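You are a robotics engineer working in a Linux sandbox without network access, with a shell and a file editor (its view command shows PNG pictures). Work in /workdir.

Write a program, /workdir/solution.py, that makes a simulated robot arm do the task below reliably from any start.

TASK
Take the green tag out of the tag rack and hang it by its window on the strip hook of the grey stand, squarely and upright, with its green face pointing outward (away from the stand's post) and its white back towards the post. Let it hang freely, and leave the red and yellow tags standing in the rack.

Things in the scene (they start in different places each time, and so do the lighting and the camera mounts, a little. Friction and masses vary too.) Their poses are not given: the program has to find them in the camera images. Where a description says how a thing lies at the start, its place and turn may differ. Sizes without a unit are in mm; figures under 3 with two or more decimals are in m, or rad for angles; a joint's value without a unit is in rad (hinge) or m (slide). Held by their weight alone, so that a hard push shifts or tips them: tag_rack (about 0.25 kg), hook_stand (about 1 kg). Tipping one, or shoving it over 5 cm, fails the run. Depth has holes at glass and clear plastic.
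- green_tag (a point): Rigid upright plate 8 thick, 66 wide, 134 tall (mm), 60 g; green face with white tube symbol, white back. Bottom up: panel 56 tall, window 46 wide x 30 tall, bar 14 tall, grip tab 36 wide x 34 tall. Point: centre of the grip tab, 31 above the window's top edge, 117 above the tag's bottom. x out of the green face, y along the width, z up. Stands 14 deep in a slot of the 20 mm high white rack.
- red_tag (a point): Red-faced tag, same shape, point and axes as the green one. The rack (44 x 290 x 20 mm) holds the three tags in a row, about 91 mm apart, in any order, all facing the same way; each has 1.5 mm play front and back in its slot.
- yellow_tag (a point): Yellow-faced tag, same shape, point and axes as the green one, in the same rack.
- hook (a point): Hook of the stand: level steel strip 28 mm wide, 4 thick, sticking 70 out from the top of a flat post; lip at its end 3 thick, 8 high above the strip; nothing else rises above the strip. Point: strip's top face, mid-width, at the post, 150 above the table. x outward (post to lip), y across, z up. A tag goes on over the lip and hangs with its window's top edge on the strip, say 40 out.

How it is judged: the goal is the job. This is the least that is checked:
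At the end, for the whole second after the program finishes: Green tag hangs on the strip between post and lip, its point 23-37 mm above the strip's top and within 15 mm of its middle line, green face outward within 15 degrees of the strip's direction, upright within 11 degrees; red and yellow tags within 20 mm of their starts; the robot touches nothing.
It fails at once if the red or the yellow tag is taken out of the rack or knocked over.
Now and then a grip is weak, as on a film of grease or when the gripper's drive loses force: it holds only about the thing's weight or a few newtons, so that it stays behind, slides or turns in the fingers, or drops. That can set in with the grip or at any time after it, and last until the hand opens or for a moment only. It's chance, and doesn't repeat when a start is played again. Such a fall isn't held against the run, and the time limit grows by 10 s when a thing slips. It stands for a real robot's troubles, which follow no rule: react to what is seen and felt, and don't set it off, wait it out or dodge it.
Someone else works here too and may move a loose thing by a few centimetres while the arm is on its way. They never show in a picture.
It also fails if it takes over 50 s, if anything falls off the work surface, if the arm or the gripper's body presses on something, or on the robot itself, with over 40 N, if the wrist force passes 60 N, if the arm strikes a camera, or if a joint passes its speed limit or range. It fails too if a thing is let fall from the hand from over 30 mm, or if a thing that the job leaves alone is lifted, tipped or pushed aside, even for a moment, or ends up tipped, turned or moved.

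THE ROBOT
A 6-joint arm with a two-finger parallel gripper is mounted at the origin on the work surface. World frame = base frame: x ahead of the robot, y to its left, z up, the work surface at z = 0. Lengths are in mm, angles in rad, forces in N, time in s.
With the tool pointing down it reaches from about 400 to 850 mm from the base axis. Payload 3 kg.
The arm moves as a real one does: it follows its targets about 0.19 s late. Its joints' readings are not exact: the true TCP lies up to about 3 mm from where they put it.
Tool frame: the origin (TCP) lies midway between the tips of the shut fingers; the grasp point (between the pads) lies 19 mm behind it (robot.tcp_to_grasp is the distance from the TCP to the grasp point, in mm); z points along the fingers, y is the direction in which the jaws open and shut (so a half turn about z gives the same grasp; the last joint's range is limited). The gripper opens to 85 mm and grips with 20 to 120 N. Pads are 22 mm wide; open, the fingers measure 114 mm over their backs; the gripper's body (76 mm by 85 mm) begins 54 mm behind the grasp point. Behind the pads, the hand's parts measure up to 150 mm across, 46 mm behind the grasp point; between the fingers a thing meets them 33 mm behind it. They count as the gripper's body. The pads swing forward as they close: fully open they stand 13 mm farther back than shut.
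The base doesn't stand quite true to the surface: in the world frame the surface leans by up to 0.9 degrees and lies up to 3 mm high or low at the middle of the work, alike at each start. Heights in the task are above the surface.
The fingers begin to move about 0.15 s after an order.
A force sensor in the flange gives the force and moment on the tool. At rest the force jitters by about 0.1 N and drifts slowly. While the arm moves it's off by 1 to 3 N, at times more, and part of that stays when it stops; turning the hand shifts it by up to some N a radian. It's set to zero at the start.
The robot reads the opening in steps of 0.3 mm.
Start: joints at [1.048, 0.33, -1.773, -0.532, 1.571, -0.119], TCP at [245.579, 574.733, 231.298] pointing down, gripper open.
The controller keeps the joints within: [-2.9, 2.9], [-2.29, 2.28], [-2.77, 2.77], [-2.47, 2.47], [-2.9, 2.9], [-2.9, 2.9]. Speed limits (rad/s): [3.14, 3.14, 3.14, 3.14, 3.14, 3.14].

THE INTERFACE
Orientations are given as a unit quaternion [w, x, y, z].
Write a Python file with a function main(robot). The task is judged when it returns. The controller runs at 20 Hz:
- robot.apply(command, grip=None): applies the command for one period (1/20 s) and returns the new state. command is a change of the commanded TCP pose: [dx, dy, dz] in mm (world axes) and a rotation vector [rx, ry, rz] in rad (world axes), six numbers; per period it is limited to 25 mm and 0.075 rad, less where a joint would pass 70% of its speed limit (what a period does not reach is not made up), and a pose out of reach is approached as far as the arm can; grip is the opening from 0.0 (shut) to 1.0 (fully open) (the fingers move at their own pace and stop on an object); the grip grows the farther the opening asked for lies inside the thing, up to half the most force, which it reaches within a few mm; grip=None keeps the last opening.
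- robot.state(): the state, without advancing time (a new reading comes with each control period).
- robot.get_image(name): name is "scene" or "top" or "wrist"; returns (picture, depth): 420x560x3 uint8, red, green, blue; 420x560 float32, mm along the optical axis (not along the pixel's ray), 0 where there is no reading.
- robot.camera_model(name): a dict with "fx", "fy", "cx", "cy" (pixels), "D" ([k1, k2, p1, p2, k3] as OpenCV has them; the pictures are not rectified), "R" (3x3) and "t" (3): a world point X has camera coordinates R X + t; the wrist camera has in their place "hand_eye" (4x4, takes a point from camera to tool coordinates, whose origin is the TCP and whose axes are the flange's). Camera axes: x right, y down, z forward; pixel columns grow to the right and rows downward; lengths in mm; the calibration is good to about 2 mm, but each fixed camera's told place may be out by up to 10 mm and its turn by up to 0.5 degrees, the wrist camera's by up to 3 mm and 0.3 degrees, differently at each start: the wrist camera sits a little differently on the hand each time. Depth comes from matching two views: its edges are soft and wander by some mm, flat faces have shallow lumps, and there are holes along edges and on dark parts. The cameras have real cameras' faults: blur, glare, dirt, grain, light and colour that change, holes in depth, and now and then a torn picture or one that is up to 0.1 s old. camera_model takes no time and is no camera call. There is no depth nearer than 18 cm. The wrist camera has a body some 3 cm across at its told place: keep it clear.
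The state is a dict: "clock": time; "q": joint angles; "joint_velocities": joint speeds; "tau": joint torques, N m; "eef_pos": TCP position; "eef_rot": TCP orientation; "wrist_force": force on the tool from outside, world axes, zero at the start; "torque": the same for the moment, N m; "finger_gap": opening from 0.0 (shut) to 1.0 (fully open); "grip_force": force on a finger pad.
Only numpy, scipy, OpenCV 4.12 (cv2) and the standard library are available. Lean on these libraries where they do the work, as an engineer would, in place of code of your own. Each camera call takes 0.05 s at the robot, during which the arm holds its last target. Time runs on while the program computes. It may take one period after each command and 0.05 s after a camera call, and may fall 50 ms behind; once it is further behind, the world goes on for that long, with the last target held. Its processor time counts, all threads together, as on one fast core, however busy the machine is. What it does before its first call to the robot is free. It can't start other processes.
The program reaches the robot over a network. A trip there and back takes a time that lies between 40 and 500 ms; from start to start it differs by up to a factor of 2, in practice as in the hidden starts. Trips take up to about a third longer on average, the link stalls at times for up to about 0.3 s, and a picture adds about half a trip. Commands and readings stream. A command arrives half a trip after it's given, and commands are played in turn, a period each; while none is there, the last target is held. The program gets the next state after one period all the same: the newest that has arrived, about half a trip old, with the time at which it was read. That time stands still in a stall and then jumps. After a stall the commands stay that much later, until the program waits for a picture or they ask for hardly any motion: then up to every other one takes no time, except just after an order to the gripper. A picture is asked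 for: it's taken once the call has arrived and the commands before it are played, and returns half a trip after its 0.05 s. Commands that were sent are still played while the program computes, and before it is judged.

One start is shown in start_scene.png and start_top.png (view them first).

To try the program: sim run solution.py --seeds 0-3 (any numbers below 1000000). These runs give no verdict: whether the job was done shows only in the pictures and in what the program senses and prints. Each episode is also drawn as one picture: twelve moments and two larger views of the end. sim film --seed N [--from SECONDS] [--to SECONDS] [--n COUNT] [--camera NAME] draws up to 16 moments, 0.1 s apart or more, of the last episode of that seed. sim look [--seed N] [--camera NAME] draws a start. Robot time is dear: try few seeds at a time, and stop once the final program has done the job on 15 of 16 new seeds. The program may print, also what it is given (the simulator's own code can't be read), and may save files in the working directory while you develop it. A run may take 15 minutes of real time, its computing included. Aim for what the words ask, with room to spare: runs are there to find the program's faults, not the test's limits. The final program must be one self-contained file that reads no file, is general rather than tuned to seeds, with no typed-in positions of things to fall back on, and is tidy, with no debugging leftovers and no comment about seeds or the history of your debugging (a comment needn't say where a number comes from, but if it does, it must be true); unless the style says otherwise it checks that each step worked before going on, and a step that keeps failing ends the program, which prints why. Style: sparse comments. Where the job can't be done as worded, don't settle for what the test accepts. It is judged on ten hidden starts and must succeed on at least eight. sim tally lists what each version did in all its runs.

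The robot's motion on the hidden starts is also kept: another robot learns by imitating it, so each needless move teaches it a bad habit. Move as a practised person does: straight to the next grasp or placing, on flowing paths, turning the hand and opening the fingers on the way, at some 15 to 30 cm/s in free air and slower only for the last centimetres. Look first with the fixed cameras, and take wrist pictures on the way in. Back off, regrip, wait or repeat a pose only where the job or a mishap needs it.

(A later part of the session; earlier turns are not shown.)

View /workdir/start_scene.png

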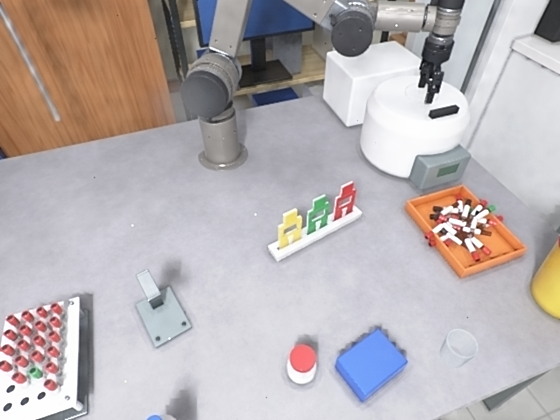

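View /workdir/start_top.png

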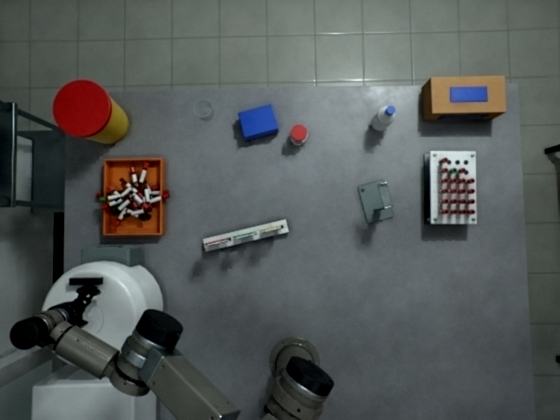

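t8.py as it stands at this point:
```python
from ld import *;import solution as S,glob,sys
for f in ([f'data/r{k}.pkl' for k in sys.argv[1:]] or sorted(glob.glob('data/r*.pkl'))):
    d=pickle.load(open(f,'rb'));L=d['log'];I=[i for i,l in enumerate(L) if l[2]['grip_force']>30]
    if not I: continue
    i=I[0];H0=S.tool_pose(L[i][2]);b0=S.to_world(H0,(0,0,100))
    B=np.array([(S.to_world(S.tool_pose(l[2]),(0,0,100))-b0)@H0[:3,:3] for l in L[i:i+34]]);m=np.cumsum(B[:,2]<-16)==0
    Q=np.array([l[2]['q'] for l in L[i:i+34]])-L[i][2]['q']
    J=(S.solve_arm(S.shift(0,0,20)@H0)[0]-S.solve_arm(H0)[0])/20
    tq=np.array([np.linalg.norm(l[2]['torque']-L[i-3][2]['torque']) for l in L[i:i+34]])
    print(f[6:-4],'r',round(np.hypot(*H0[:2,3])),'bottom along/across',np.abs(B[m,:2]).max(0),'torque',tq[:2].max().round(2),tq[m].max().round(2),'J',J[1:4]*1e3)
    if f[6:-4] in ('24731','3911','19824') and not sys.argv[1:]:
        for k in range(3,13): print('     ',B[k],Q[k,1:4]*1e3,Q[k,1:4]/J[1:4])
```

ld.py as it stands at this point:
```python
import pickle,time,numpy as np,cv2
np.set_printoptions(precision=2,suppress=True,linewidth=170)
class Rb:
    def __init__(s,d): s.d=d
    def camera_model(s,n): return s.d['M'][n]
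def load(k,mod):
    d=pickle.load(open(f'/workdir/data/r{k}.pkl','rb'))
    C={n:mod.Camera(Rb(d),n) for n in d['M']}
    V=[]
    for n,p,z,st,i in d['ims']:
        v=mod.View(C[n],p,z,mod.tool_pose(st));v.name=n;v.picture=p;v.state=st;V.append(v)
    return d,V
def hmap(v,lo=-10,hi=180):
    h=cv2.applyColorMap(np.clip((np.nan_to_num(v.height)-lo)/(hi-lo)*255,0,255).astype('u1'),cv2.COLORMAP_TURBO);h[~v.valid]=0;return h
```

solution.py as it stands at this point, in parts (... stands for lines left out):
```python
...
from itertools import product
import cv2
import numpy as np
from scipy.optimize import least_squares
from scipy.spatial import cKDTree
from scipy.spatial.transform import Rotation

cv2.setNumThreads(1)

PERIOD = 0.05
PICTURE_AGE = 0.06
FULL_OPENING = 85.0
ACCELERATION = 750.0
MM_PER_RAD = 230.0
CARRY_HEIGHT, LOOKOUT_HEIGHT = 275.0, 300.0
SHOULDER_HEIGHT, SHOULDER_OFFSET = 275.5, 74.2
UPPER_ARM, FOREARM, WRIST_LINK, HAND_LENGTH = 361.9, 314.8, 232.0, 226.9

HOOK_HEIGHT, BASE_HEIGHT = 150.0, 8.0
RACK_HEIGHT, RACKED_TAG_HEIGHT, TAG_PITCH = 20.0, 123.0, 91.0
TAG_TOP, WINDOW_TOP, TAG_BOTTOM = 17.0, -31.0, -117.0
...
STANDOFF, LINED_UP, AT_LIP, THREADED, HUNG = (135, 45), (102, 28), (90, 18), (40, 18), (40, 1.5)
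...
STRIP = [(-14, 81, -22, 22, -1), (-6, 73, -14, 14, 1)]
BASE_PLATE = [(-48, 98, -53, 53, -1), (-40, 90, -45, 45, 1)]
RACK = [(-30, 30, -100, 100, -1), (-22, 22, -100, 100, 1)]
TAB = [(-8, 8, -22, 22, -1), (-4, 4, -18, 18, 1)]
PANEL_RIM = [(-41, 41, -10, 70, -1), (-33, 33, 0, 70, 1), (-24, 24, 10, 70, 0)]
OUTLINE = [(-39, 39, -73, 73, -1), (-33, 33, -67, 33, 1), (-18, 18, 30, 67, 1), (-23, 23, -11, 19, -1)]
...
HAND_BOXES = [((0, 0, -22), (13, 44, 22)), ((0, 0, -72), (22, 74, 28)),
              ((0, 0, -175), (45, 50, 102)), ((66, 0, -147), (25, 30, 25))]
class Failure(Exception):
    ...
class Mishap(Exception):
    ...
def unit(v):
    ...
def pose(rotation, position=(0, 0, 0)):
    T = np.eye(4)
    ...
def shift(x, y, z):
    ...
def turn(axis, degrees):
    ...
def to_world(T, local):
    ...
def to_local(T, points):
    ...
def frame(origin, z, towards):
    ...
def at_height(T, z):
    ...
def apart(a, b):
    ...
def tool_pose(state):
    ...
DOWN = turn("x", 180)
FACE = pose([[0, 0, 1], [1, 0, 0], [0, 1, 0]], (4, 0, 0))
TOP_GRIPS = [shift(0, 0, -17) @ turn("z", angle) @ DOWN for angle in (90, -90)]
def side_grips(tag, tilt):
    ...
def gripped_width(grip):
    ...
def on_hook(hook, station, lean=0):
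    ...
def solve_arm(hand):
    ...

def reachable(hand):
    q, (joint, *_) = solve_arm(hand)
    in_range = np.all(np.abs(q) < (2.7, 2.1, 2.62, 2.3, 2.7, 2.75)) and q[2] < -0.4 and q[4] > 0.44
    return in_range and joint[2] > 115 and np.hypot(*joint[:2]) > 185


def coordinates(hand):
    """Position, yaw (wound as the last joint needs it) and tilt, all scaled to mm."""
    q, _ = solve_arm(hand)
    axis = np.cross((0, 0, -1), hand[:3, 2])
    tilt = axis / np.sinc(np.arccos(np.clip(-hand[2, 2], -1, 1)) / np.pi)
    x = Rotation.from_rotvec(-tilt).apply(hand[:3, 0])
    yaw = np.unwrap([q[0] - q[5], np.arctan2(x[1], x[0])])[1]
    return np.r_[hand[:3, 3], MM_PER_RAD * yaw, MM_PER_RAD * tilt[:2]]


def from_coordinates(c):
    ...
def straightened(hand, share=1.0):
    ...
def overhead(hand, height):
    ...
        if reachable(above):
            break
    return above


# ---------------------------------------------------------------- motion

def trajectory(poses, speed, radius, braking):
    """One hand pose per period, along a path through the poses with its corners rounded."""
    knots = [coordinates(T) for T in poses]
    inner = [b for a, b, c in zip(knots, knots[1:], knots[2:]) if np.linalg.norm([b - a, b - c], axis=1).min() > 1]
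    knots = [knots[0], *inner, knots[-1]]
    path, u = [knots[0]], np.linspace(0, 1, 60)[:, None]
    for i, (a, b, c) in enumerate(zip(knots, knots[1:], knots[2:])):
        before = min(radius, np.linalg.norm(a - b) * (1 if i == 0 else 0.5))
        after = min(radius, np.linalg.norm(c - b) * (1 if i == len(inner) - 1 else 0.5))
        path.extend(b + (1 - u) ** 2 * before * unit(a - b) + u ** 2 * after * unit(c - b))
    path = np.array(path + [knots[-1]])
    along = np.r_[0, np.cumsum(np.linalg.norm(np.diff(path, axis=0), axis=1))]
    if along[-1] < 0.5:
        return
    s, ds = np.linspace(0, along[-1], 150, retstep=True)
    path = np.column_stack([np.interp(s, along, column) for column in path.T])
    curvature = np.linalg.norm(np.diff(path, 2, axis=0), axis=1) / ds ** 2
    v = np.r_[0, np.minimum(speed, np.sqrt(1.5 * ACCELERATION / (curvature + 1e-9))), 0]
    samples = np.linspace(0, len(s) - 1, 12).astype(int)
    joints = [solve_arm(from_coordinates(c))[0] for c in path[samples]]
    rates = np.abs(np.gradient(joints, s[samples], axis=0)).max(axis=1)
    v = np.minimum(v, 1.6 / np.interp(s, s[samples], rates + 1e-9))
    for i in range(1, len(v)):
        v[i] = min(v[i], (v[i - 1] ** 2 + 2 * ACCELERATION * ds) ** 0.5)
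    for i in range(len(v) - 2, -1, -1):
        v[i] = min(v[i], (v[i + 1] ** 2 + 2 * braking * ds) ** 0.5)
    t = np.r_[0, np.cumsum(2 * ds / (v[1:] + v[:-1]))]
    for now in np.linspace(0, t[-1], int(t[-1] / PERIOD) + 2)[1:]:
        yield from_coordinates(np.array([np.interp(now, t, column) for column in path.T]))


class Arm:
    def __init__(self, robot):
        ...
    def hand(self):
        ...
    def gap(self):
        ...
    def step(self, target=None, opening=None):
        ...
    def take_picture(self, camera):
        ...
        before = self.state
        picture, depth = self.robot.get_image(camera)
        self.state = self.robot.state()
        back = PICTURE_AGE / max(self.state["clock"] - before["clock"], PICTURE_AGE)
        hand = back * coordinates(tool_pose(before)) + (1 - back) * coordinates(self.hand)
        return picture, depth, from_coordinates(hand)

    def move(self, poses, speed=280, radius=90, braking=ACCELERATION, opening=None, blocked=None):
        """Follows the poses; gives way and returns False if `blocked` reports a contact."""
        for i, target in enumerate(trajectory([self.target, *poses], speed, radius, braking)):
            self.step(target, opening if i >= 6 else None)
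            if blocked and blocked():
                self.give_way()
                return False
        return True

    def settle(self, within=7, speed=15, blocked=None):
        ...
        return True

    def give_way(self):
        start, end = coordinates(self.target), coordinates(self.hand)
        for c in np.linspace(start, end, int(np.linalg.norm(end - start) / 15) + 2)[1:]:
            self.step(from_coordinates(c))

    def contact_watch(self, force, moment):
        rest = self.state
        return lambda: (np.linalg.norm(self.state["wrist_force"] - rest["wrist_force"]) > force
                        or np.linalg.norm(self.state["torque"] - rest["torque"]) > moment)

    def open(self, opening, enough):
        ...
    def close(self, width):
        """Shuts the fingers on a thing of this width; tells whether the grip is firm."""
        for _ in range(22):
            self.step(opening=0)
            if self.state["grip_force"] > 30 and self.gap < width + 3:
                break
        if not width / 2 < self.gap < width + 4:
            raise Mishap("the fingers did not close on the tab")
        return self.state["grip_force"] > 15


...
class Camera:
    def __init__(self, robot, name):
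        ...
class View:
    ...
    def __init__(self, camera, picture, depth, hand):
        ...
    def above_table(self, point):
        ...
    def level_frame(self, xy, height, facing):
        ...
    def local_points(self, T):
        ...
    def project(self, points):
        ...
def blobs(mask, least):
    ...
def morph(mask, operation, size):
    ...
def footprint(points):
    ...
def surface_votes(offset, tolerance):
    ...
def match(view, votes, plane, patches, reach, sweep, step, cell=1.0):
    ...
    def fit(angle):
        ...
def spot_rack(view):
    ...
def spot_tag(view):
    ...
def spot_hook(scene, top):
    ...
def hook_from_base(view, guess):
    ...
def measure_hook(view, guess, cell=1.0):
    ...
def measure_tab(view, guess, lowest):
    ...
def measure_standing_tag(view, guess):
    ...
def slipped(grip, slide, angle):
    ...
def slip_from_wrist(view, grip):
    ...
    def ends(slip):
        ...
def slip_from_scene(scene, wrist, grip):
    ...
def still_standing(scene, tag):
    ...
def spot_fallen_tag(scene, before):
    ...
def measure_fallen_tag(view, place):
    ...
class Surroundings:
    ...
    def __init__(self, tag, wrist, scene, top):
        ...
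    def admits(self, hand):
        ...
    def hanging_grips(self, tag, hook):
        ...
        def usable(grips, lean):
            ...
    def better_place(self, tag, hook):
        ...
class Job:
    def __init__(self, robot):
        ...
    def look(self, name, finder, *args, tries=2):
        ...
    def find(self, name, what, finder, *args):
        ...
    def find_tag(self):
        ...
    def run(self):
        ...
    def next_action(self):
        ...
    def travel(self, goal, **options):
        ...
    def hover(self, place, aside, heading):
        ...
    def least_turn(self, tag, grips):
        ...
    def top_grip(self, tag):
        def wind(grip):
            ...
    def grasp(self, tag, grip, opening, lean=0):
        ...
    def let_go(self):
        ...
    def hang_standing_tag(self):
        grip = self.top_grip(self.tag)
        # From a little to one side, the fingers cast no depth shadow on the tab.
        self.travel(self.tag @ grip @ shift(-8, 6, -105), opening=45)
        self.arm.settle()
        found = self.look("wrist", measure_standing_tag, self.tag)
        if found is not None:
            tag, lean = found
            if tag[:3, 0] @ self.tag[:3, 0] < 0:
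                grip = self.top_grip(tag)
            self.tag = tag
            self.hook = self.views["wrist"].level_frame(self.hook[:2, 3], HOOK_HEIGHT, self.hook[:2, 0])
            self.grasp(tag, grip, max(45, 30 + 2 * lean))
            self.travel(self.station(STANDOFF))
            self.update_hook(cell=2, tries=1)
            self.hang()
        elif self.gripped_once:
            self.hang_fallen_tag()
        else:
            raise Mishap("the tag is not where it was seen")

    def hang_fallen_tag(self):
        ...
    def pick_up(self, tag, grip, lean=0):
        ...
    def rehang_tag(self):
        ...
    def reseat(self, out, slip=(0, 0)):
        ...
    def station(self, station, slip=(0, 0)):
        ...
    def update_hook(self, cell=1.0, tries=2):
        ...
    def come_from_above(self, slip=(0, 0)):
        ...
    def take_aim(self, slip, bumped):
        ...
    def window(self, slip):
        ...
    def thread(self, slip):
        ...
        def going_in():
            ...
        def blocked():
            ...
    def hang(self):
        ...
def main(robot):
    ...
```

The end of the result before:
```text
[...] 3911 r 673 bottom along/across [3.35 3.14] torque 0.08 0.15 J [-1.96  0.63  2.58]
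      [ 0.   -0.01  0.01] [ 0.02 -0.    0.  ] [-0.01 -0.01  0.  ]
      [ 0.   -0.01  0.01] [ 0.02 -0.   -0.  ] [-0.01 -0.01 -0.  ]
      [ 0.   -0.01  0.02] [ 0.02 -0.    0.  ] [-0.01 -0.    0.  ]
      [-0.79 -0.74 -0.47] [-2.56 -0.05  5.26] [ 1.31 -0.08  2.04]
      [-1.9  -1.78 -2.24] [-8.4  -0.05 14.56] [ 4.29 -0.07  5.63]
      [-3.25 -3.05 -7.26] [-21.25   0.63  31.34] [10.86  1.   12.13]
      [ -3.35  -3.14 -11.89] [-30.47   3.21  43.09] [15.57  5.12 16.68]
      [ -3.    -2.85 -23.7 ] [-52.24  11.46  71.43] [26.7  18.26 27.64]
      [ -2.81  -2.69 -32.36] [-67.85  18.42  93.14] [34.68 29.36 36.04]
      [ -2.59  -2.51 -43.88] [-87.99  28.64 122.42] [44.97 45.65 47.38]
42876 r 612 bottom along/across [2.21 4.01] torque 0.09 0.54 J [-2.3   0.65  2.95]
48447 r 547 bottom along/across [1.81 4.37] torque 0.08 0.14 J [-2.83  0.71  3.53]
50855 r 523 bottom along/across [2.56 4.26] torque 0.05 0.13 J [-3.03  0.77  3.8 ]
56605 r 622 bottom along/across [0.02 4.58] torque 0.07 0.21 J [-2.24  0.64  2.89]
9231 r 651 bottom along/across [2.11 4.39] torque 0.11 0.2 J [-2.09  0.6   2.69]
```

```bash
cd /workdir; python3 - <<'E'
s=open('solution.py').read()
def R(a,b):
    global s
    assert s.count(a)==1,(s.count(a),a)
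    s=s.replace(a,b)
R("MM_PER_RAD = 230.0\n","CREEP_SPEED = 45.0\nMM_PER_RAD = 230.0\nELBOW_PLAY = 0.007\n")
R("def trajectory(poses, speed, radius, braking):","def trajectory(poses, speed, radius, braking, creep):")
R("    for i in range(1, len(v)):","    v[s < creep] = v[s < creep].clip(max=CREEP_SPEED)\n    for i in range(1, len(v)):")
R("opening=None, blocked=None):","opening=None, blocked=None, creep=0):")
R("speed, radius, braking)):","speed, radius, braking, creep)):")
R("    def contact_watch(",'''    def take_up_play(self):
        """The elbow reverses as a lift begins; its play would swing the tag against the rack."""
        q = np.degrees(solve_arm(self.target)[0])
        elbow = turn("z", q[0]) @ shift(0, 0, SHOULDER_HEIGHT) @ turn("y", q[1]) @ shift(0, 0, UPPER_ARM)
        self.step(elbow @ turn("y", -np.degrees(ELBOW_PLAY)) @ np.linalg.inv(elbow) @ self.target)

    def contact_watch(''')
R('''        for _ in range(22):
            self.step(opening=0)
            if self.state["grip_force"] > 30 and self.gap < width + 3:
''','''        for spare in np.arange(0.4 * (self.gap - width) + 4, -60, -3):
            self.step(opening=width + min(spare, 8) if spare > -2 else 0)
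            if spare <= -2 and self.state["grip_force"] > 30:
''')
R('"""Shuts the fingers on a thing of this width;','"""Shuts the fingers on a thing of this width, gently at the end;')
R("            self.travel(self.station(STANDOFF))\n","            self.arm.take_up_play()\n            self.travel(self.station(STANDOFF), creep=18)\n")
open('solution.py','w').write(s)
E
cat solution.py rec.py > run.py; for s in 25 3014 2007; do sim run run.py --seeds $s | grep -v -E "drawn|printed"; done; sim tally | tail -1; python3 t8.py $(ls -t data | head -3 | tr -d 'r.pkl'); python3 t8.py | grep -A10 ^24731
```

```text
seed 25: ran (14.62 s, 0.18 s of it while the program computed)
  peaks (forces smoothed over 0.04 s; joint_speed as a share of its limit): {'wrist_N': 3.24, 'joint_speed': 0.33}
    The green tag hangs on the hook.
    saved 24731
1 run
seed 3014: ran (14.12 s, 0.16 s of it while the program computed)
  peaks (forces smoothed over 0.04 s; joint_speed as a share of its limit): {'wrist_N': 2.27, 'joint_speed': 0.37}; upsets: ['hook_stand was moved 22 mm at 8.3 s']
    The green tag hangs on the hook.
    saved 30272
1 run
seed 2007: ran (15.26 s, 0.17 s of it while the program computed)
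  peaks (forces smoothed over 0.04 s; joint_speed as a share of its limit): {'wrist_N': 1.97, 'joint_speed': 0.25}; upsets: ['hook_stand was moved 34 mm at 9.3 s']
    The green tag hangs on the hook.
    saved 1706
1 run
The program as it stands hasn't run.
1706 r 695 bottom along/across [0.92 2.46] torque 0.05 0.15 J [-1.88  0.59  2.46]
30272 r 434 bottom along/across [0.44 3.17] torque 0.24 0.31 J [-4.27  1.1   5.37]
24731 r 477 bottom along/across [0.58 3.17] torque 0.26 0.26 J [-3.56  0.92  4.48]
24731 r 477 bottom along/across [0.58 3.17] torque 0.26 0.26 J [-3.56  0.92  4.48]
      [-0.    0.01 -0.01] [-0.   -0.01 -0.07] [ 0.   -0.02 -0.02]
      [-0.    0.02 -0.01] [ 0.   -0.01 -0.07] [-0.   -0.01 -0.02]
      [-0.    0.01 -0.01] [ 0.   -0.02 -0.07] [-0.   -0.02 -0.02]
      [-0.    0.02 -0.01] [ 0.   -0.01 -0.07] [-0.   -0.01 -0.02]
      [-0.    0.05 -0.11] [-0.34  0.33  0.74] [0.1  0.36 0.17]
      [ 0.01  0.24 -1.  ] [-3.39  2.43  6.49] [0.95 2.63 1.45]
      [ 0.06  0.81 -2.83] [-8.79  5.   13.81] [2.47 5.4  3.08]
      [ 0.13  1.66 -5.65] [-16.96   8.11  23.43] [4.77 8.77 5.23]
      [ 0.17  2.17 -7.81] [-23.44  10.29  30.95] [ 6.59 11.13  6.9 ]
      [  0.2    2.53 -10.27] [-31.29  12.66  40.3 ] [ 8.79 13.69  8.99]
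```

```bash
cd /workdir; sim tally | tail -2; cat > t9.py <<'E'
from ld import *;import solution as S,sys
for k in sys.argv[1:]:
    L=pickle.load(open(f'data/r{k}.pkl','rb'))['log'];i=[i for i,l in enumerate(L) if l[2]['grip_force']>30][0];H0=S.tool_pose(L[i][2]);b0=S.to_world(H0,(0,0,100));print(k)
    for c,g,s in L[i-8:i+20]: print(s['clock'],(S.to_world(S.tool_pose(s),(0,0,100))-b0)@H0[:3,:3],(s['torque']-L[i-8][2]['torque'])@H0[:3,:3],g and round(g*85),round(s['finger_gap']*85,1),round(s['grip_force']))
E
python3 t9.py 24731 30272
```

```text
version 26, run.py: 3 runs, on seeds 25,2007,3014; peak wrist force 3 N, highest fall 0 mm, largest shift of a thing to be left alone 4 mm
The program as it stands hasn't run.
24731
5.15 [-0.84  0.06 -0.04] [0. 0. 0.] 16 45.1 0
5.2 [-0.6   0.01 -0.01] [-0.01 -0.    0.  ] 15 40.4 0
5.25 [-0.41 -0.03  0.02] [-0.01 -0.    0.  ] 12 33.0 0
5.2917 [-0.3  -0.06  0.04] [ 0. -0.  0.] 9 26.9 0
5.35 [-0.18 -0.08  0.06] [ 0.01 -0.    0.  ] 0.0 18.2 0
5.4 [-0.11 -0.1   0.07] [ 0.  0. -0.] 0.0 14.8 0
5.45 [-0.06 -0.11  0.08] [ 0.   -0.01 -0.  ] 0.0 12.1 0
5.5 [-0.03 -0.12  0.08] [0.01 0.   0.  ] 0.0 9.1 0
5.55 [0. 0. 0.] [ 0.27 -0.01 -0.  ] 0.0 7.1 59
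5.5917 [-0.    0.02 -0.01] [ 0.02 -0.02 -0.  ] None 7.1 59
5.65 [-0.    0.02 -0.01] [ 0.02 -0.01 -0.  ] None 7.1 59
5.7 [-0.    0.01 -0.01] [ 0.02 -0.01  0.  ] None 7.1 59
5.75 [-0.    0.02 -0.01] [ 0.01 -0.01  0.  ] None 7.1 59
5.8 [-0.    0.01 -0.01] [ 0.02 -0.01 -0.  ] None 7.1 59
5.85 [-0.    0.02 -0.01] [ 0.01 -0.01  0.01] None 7.1 59
5.9 [-0.    0.05 -0.11] [ 0.01 -0.    0.  ] None 7.1 58
5.95 [ 0.01  0.24 -1.  ] [ 0.02 -0.    0.01] None 7.1 58
6.0 [ 0.06  0.81 -2.83] [ 0.   -0.01 -0.  ] None 7.1 58
6.0583 [ 0.13  1.66 -5.65] [-0.   -0.01 -0.  ] None 7.1 58
6.1 [ 0.17  2.17 -7.81] [ 0.12 -0.01  0.01] None 7.1 58
6.15 [  0.2    2.53 -10.27] [ 0.23 -0.01  0.02] None 7.1 58
6.2 [  0.22   2.87 -12.74] [ 0.22 -0.01  0.02] None 7.1 58
6.25 [  0.58   3.17 -15.29] [ 0.01 -0.   -0.01] None 7.1 58
6.3 [  0.63   3.44 -18.14] [ 0.   -0.01 -0.  ] None 7.1 58
6.3583 [  0.63   3.54 -22.19] [ 0.02 -0.   -0.  ] None 7.1 58
6.3917 [  0.63   3.56 -25.12] [ 0.01 -0.   -0.01] None 7.1 58
6.4417 [  0.63   3.59 -30.58] [ 0.01 -0.01 -0.01] None 7.1 58
6.5 [  0.62   3.65 -38.87] [ 0.02 -0.01  0.  ] None 7.1 58
30272
5.025 [-0.43 -0.21 -0.08] [0. 0. 0.] 16 45.1 0
5.075 [-0.33 -0.19 -0.02] [-0.01 -0.01 -0.  ] 15 42.7 0
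5.125 [-0.24 -0.18  0.03] [-0.01 -0.    0.  ] 12 35.3 0
5.1667 [-0.18 -0.17  0.06] [-0.01  0.    0.  ] 9 29.3 0
5.2167 [-0.13 -0.17  0.08] [-0.01 -0.   -0.  ] 0.0 21.9 0
5.2667 [-0.08 -0.17  0.09] [-0.01  0.   -0.01] 0.0 15.5 0
5.3167 [-0.05 -0.16  0.1 ] [-0.01  0.   -0.  ] 0.0 13.5 0
5.3667 [-0.02 -0.16  0.11] [-0.01  0.   -0.01] 0.0 10.4 0
5.425 [0. 0. 0.] [-0.25 -0.01 -0.02] 0.0 7.1 60
5.4667 [ 0.    0.01 -0.01] [-0.01 -0.02 -0.01] None 7.1 59
5.5167 [ 0.    0.01 -0.  ] [-0.03 -0.   -0.  ] None 7.1 59
5.575 [ 0.    0.01 -0.  ] [-0.04 -0.01 -0.  ] None 7.1 59
5.625 [ 0.    0.01 -0.  ] [-0.05 -0.01 -0.01] None 7.1 59
5.675 [ 0.    0.01 -0.01] [-0.04 -0.01 -0.  ] None 7.1 59
5.725 [ 0.    0.01 -0.01] [-0.04 -0.    0.  ] None 7.1 59
5.775 [ 0.02 -0.08 -0.07] [ 0.02  0.02 -0.  ] None 7.1 59
5.825 [ 0.   -0.02 -0.98] [ 0.   -0.01 -0.  ] None 7.1 59
5.8667 [-0.07  0.44 -2.52] [-0.01 -0.01 -0.01] None 7.1 59
5.925 [-0.22  1.35 -5.36] [-0.01 -0.01  0.  ] None 7.1 59
5.975 [-0.33  1.97 -7.94] [ 0.3  -0.    0.04] None 7.1 59
6.025 [ -0.39   2.34 -10.45] [ 0.24 -0.    0.02] None 7.1 59
6.0583 [ -0.44   2.61 -12.17] [ 0.24 -0.    0.01] None 7.1 59
6.125 [ -0.2    3.17 -15.85] [-0.01 -0.   -0.01] None 7.1 59
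6.175 [ -0.14   3.47 -19.12] [-0.01 -0.01  0.  ] None 7.1 59
6.225 [ -0.17   3.54 -23.12] [-0.01 -0.01 -0.  ] None 7.1 59
6.275 [ -0.18   3.56 -28.31] [-0.   -0.01 -0.01] None 7.1 59
6.325 [ -0.22   3.62 -34.97] [ 0.   -0.01 -0.01] None 7.1 59
6.3667 [ -0.25   3.71 -41.74] [-0.   -0.   -0.01] None 7.1 59
```

```bash
cd /workdir; python3 - <<'E'
s=open('solution.py').read()
def R(a,b):
    global s
    assert s.count(a)==1,(s.count(a),a)
    s=s.replace(a,b)
a,b=s.index("    def take_up_play"),s.index("    def contact_watch(")
s=s[:a]+s[b:]
R("            self.arm.take_up_play()\n","")
R("def coordinates(",'''def elbow_turned(hand, angle):
    q = np.degrees(solve_arm(hand)[0])
    elbow = turn("z", q[0]) @ shift(0, 0, SHOULDER_HEIGHT) @ turn("y", q[1]) @ shift(0, 0, UPPER_ARM)
    return elbow @ turn("y", -np.degrees(angle)) @ np.linalg.inv(elbow) @ hand


def coordinates(''')
R('''        yield from_coordinates(np.array([np.interp(now, t, column) for column in path.T]))
''','''        hand = from_coordinates(np.array([np.interp(now, t, column) for column in path.T]))
        # The elbow reverses as a lift begins; unless it is led, its play swings the tag against the slot.
        in_slot = slot_depth - np.interp(now, t, s)
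        yield elbow_turned(hand, ELBOW_PLAY * in_slot / slot_depth) if in_slot > 0 else hand
''')
s=s.replace("creep","slot_depth")
open('solution.py','w').write(s)
E
cat solution.py rec.py > run.py; for s in 25 3014 2007; do sim run run.py --seeds $s | grep -v -E "drawn|printed"; done; sim tally | tail -2; python3 t8.py 1706 30272 24731; awk 'length>120' solution.py
```

```text
seed 25: ran (14.62 s, 0.25 s of it while the program computed)
  peaks (forces smoothed over 0.04 s; joint_speed as a share of its limit): {'wrist_N': 2.89, 'joint_speed': 0.33}
    The green tag hangs on the hook.
    saved 24731
1 run
seed 3014: ran (14.14 s, 0.21 s of it while the program computed)
  peaks (forces smoothed over 0.04 s; joint_speed as a share of its limit): {'wrist_N': 3.1, 'joint_speed': 0.37}; upsets: ['hook_stand was moved 22 mm at 8.3 s']
    The green tag hangs on the hook.
    saved 30272
1 run
seed 2007: ran (15.1 s, 0.13 s of it while the program computed)
  peaks (forces smoothed over 0.04 s; joint_speed as a share of its limit): {'wrist_N': 3.31, 'joint_speed': 0.25}; upsets: ['hook_stand was moved 34 mm at 9.1 s']
    The green tag hangs on the hook.
    saved 1706
1 run
version 27, run.py: 3 runs, on seeds 25,2007,3014; peak wrist force 3 N, highest fall 1 mm, largest shift of a thing to be left alone 2 mm
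The program as it stands hasn't run.
1706 r 695 bottom along/across [0.86 0.88] torque 0.14 0.22 J [-1.88  0.59  2.46]
30272 r 434 bottom along/across [0.4 1.3] torque 0.02 0.28 J [-4.28  1.1   5.38]
24731 r 476 bottom along/across [0.32 1.11] torque 0.15 0.21 J [-3.57  0.93  4.49]
```

```bash
cd /workdir; sim run solution.py --seeds 4000-4015 | grep -v -E "drawn|printed" | sed 's/(forces smoothed.*limit)//'; sim tally | tail -1; python3 -c "
import cv2,numpy as np,glob
J=[]
for s in range(4000,4016):
    i=cv2.imread(glob.glob(f'pics/film_*_{s}.png')[0])[675:]
    J.append(cv2.putText(np.hstack([i[70:350,190:400],cv2.resize(i[140:320,735:945],(320,280),interpolation=cv2.INTER_CUBIC)]),str(s),(5,20),0,.6,(0,255,255),2))
cv2.imwrite('m.png',np.vstack([np.hstack(J[i:i+4]) for i in range(0,16,4)]))"
```

View /workdir/m.png

```text
seed 4000: ran (17.06 s, 0.17 s of it while the program computed)
  peaks : {'wrist_N': 13.11, 'joint_speed': 0.29}; upsets: ['hook_stand was moved 28 mm at 10.7 s']
    Recovering: the tag did not go over the lip.
    Stopped: the wrist camera does not show the hook.
seed 4001: ran (14.13 s, 0.23 s of it while the program computed)
  peaks : {'wrist_N': 4.0, 'joint_speed': 0.25}
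    The green tag hangs on the hook.
seed 4002: ran (14.69 s, 0.22 s of it while the program computed)
  peaks : {'wrist_N': 4.39, 'joint_speed': 0.23}; upsets: ['hook_stand was moved 17 mm at 8.9 s']
    The green tag hangs on the hook.
seed 4003: ran (14.15 s, 0.15 s of it while the program computed)
  peaks : {'wrist_N': 4.89, 'joint_speed': 0.28}
    The green tag hangs on the hook.
seed 4004: ran (14.27 s, 0.27 s of it while the program computed)
  peaks : {'wrist_N': 2.7, 'joint_speed': 0.3}; upsets: ['hook_stand was moved 32 mm at 8.3 s']
    The green tag hangs on the hook.
seed 4005: ran (13.73 s, 0.28 s of it while the program computed)
  peaks : {'wrist_N': 3.19, 'joint_speed': 0.27}
    The green tag hangs on the hook.
seed 4006: ran (15.17 s, 0.2 s of it while the program computed)
  peaks : {'wrist_N': 5.84, 'joint_speed': 0.25}
    The green tag hangs on the hook.
seed 4007: ran (13.66 s, 0.27 s of it while the program computed)
  peaks : {'wrist_N': 3.87, 'joint_speed': 0.31}; upsets: ['hook_stand was moved 26 mm at 7.9 s']
    The green tag hangs on the hook.
seed 4008: ran (16.56 s, 0.25 s of it while the program computed)
  peaks : {'wrist_N': 2.53, 'joint_speed': 0.27}; upsets: ['hook_stand was moved 23 mm at 10.7 s']
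    The green tag hangs on the hook.
seed 4009: ran (14.57 s, 0.28 s of it while the program computed)
  peaks : {'wrist_N': 3.15, 'joint_speed': 0.26}
    The green tag hangs on the hook.
seed 4010: ran (14.52 s, 0.3 s of it while the program computed)
  peaks : {'wrist_N': 3.19, 'joint_speed': 0.32}; upsets: ['hook_stand was moved 19 mm at 8.6 s']
    The green tag hangs on the hook.
seed 4011: ran (17.1 s, 0.28 s of it while the program computed)
  peaks : {'wrist_N': 2.63, 'joint_speed': 0.3}; upsets: ['hook_stand was moved 21 mm at 10.0 s']
    Recovering: the tag did not go over the lip.
    The green tag hangs on the hook.
seed 4012: ran (13.86 s, 0.17 s of it while the program computed)
  peaks : {'wrist_N': 2.66, 'joint_speed': 0.27}
    The green tag hangs on the hook.
seed 4013: ran (14.87 s, 0.29 s of it while the program computed)
  peaks : {'wrist_N': 4.18, 'joint_speed': 0.26}
    The green tag hangs on the hook.
seed 4014: ran (16.68 s, 0.36 s of it while the program computed)
  peaks : {'wrist_N': 7.5, 'joint_speed': 0.38}; upsets: ['hook_stand was moved 34 mm at 9.7 s']
    Recovering: the tag did not go over the lip.
    The green tag hangs on the hook.
seed 4015: ran (15.07 s, 0.2 s of it while the program computed)
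  peaks : {'wrist_N': 2.46, 'joint_speed': 0.35}
    The green tag hangs on the hook.
16 run
version 28, solution.py as it stands: 16 runs, on seeds 4000-4015; peak wrist force 13 N, highest fall 3 mm, largest shift of a thing to be left alone 4 mm
```

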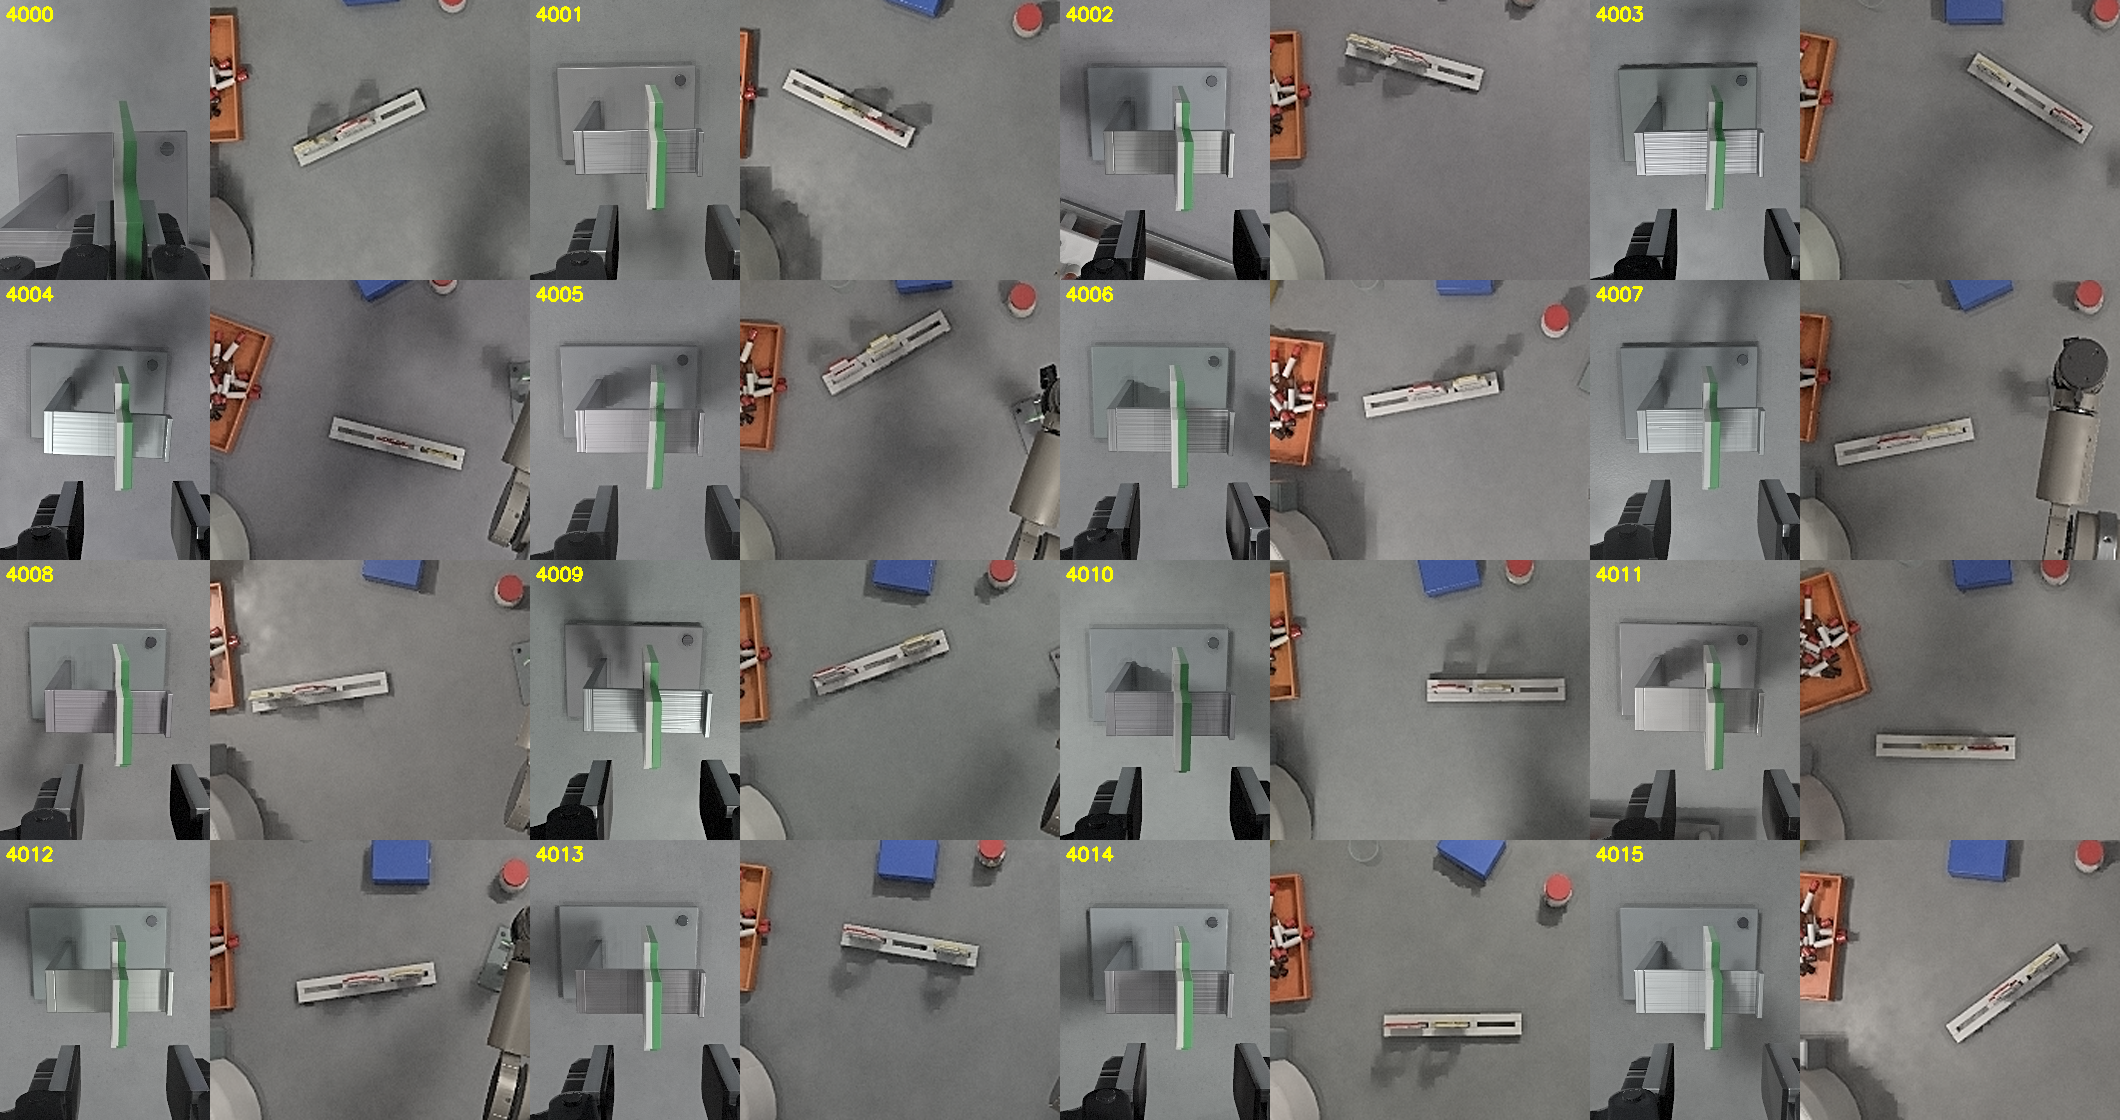

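```bash
cd /workdir; a=$(sim film --seed 4000 --from 10.5 --to 12.0 --n 8 --camera wrist | awk '{print $NF}'); b=$(sim film --seed 4000 --from 12 --to 16.5 --n 8 | awk '{print $NF}'); python3 -c "
import cv2,numpy as np;cv2.imwrite('m.png',np.vstack([cv2.imread('$a'),cv2.imread('$b')]))"; mkdir -p dev; for f in *.py; do [ $f = solution.py ] || mv $f dev/; done; mv data m2.png dev/; grep -n -E "^(import|from)|#" solution.py; sim tally | tail -1
```

View /workdir/m.png

```text
6:from itertools import product
8:import cv2
9:import numpy as np
10:from scipy.optimize import least_squares
11:from scipy.spatial import cKDTree
12:from scipy.spatial.transform import Rotation
30:# Stations of the window's top edge: (out from the post, above the strip).
33:# Templates, painted in order: (x from, x to, y from, y to, weight).
41:# Boxes around the fingers, knuckles, body and camera in the tool frame: (centre, half size).
54:# ---------------------------------------------------------------- geometry
175:# ---------------------------------------------------------------- motion
207:        # The elbow reverses as a lift begins; unless it is led, its play swings the tag against the slot.
299:# ---------------------------------------------------------------- vision
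469:            # A post that is not seen is hidden behind the strip, which then points at the camera.
608:        # A face seen at a glancing angle gives a poor height; the top edge gives a good one.
615:# ---------------------------------------------------------------- regripping a fallen tag
626:        # Glass shows only as holes in the depth.
691:# ---------------------------------------------------------------- the job
806:        # From a little to one side, the fingers cast no depth shadow on the tab.
827:        # A tag that rests on its edge shows its face only from the side.
version 28, solution.py as it stands: 16 runs, on seeds 4000-4015; peak wrist force 13 N, highest fall 3 mm, largest shift of a thing to be left alone 4 mm
```

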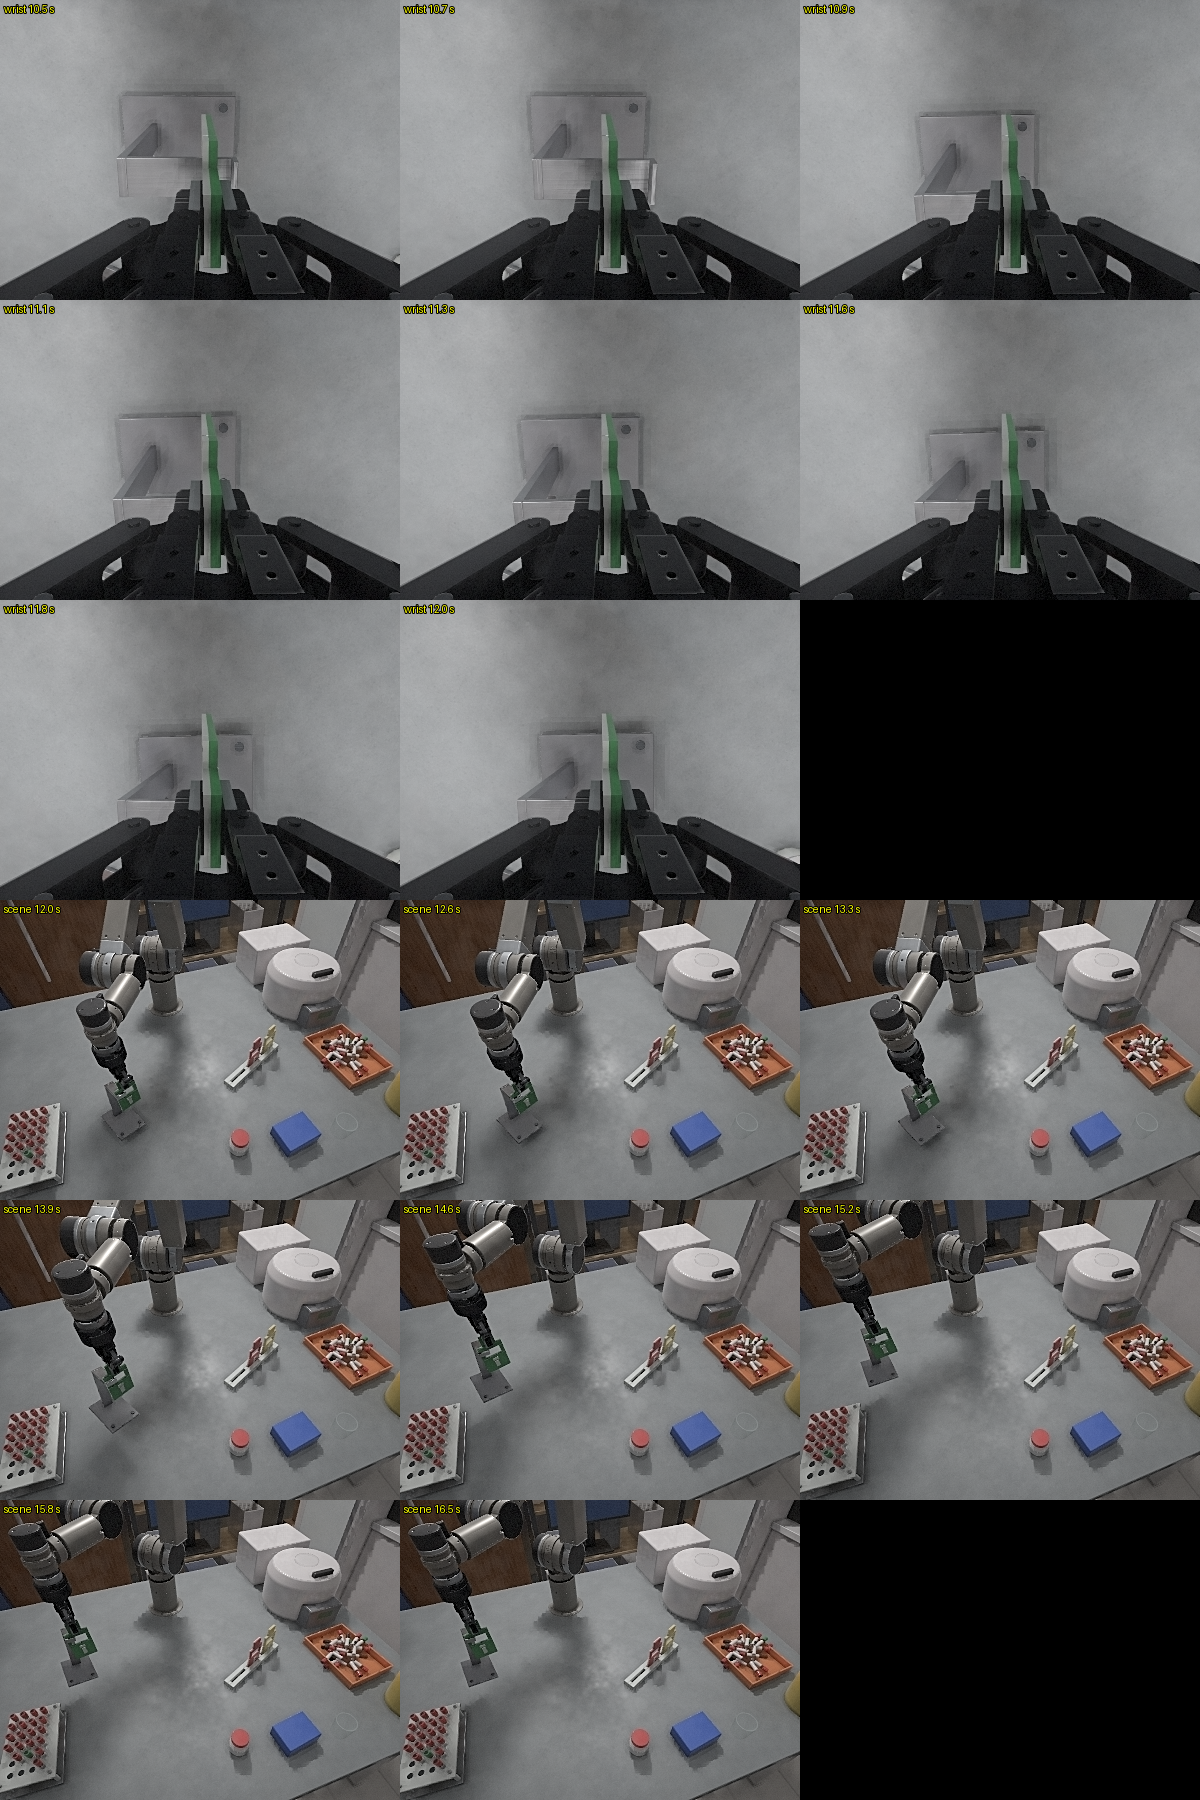

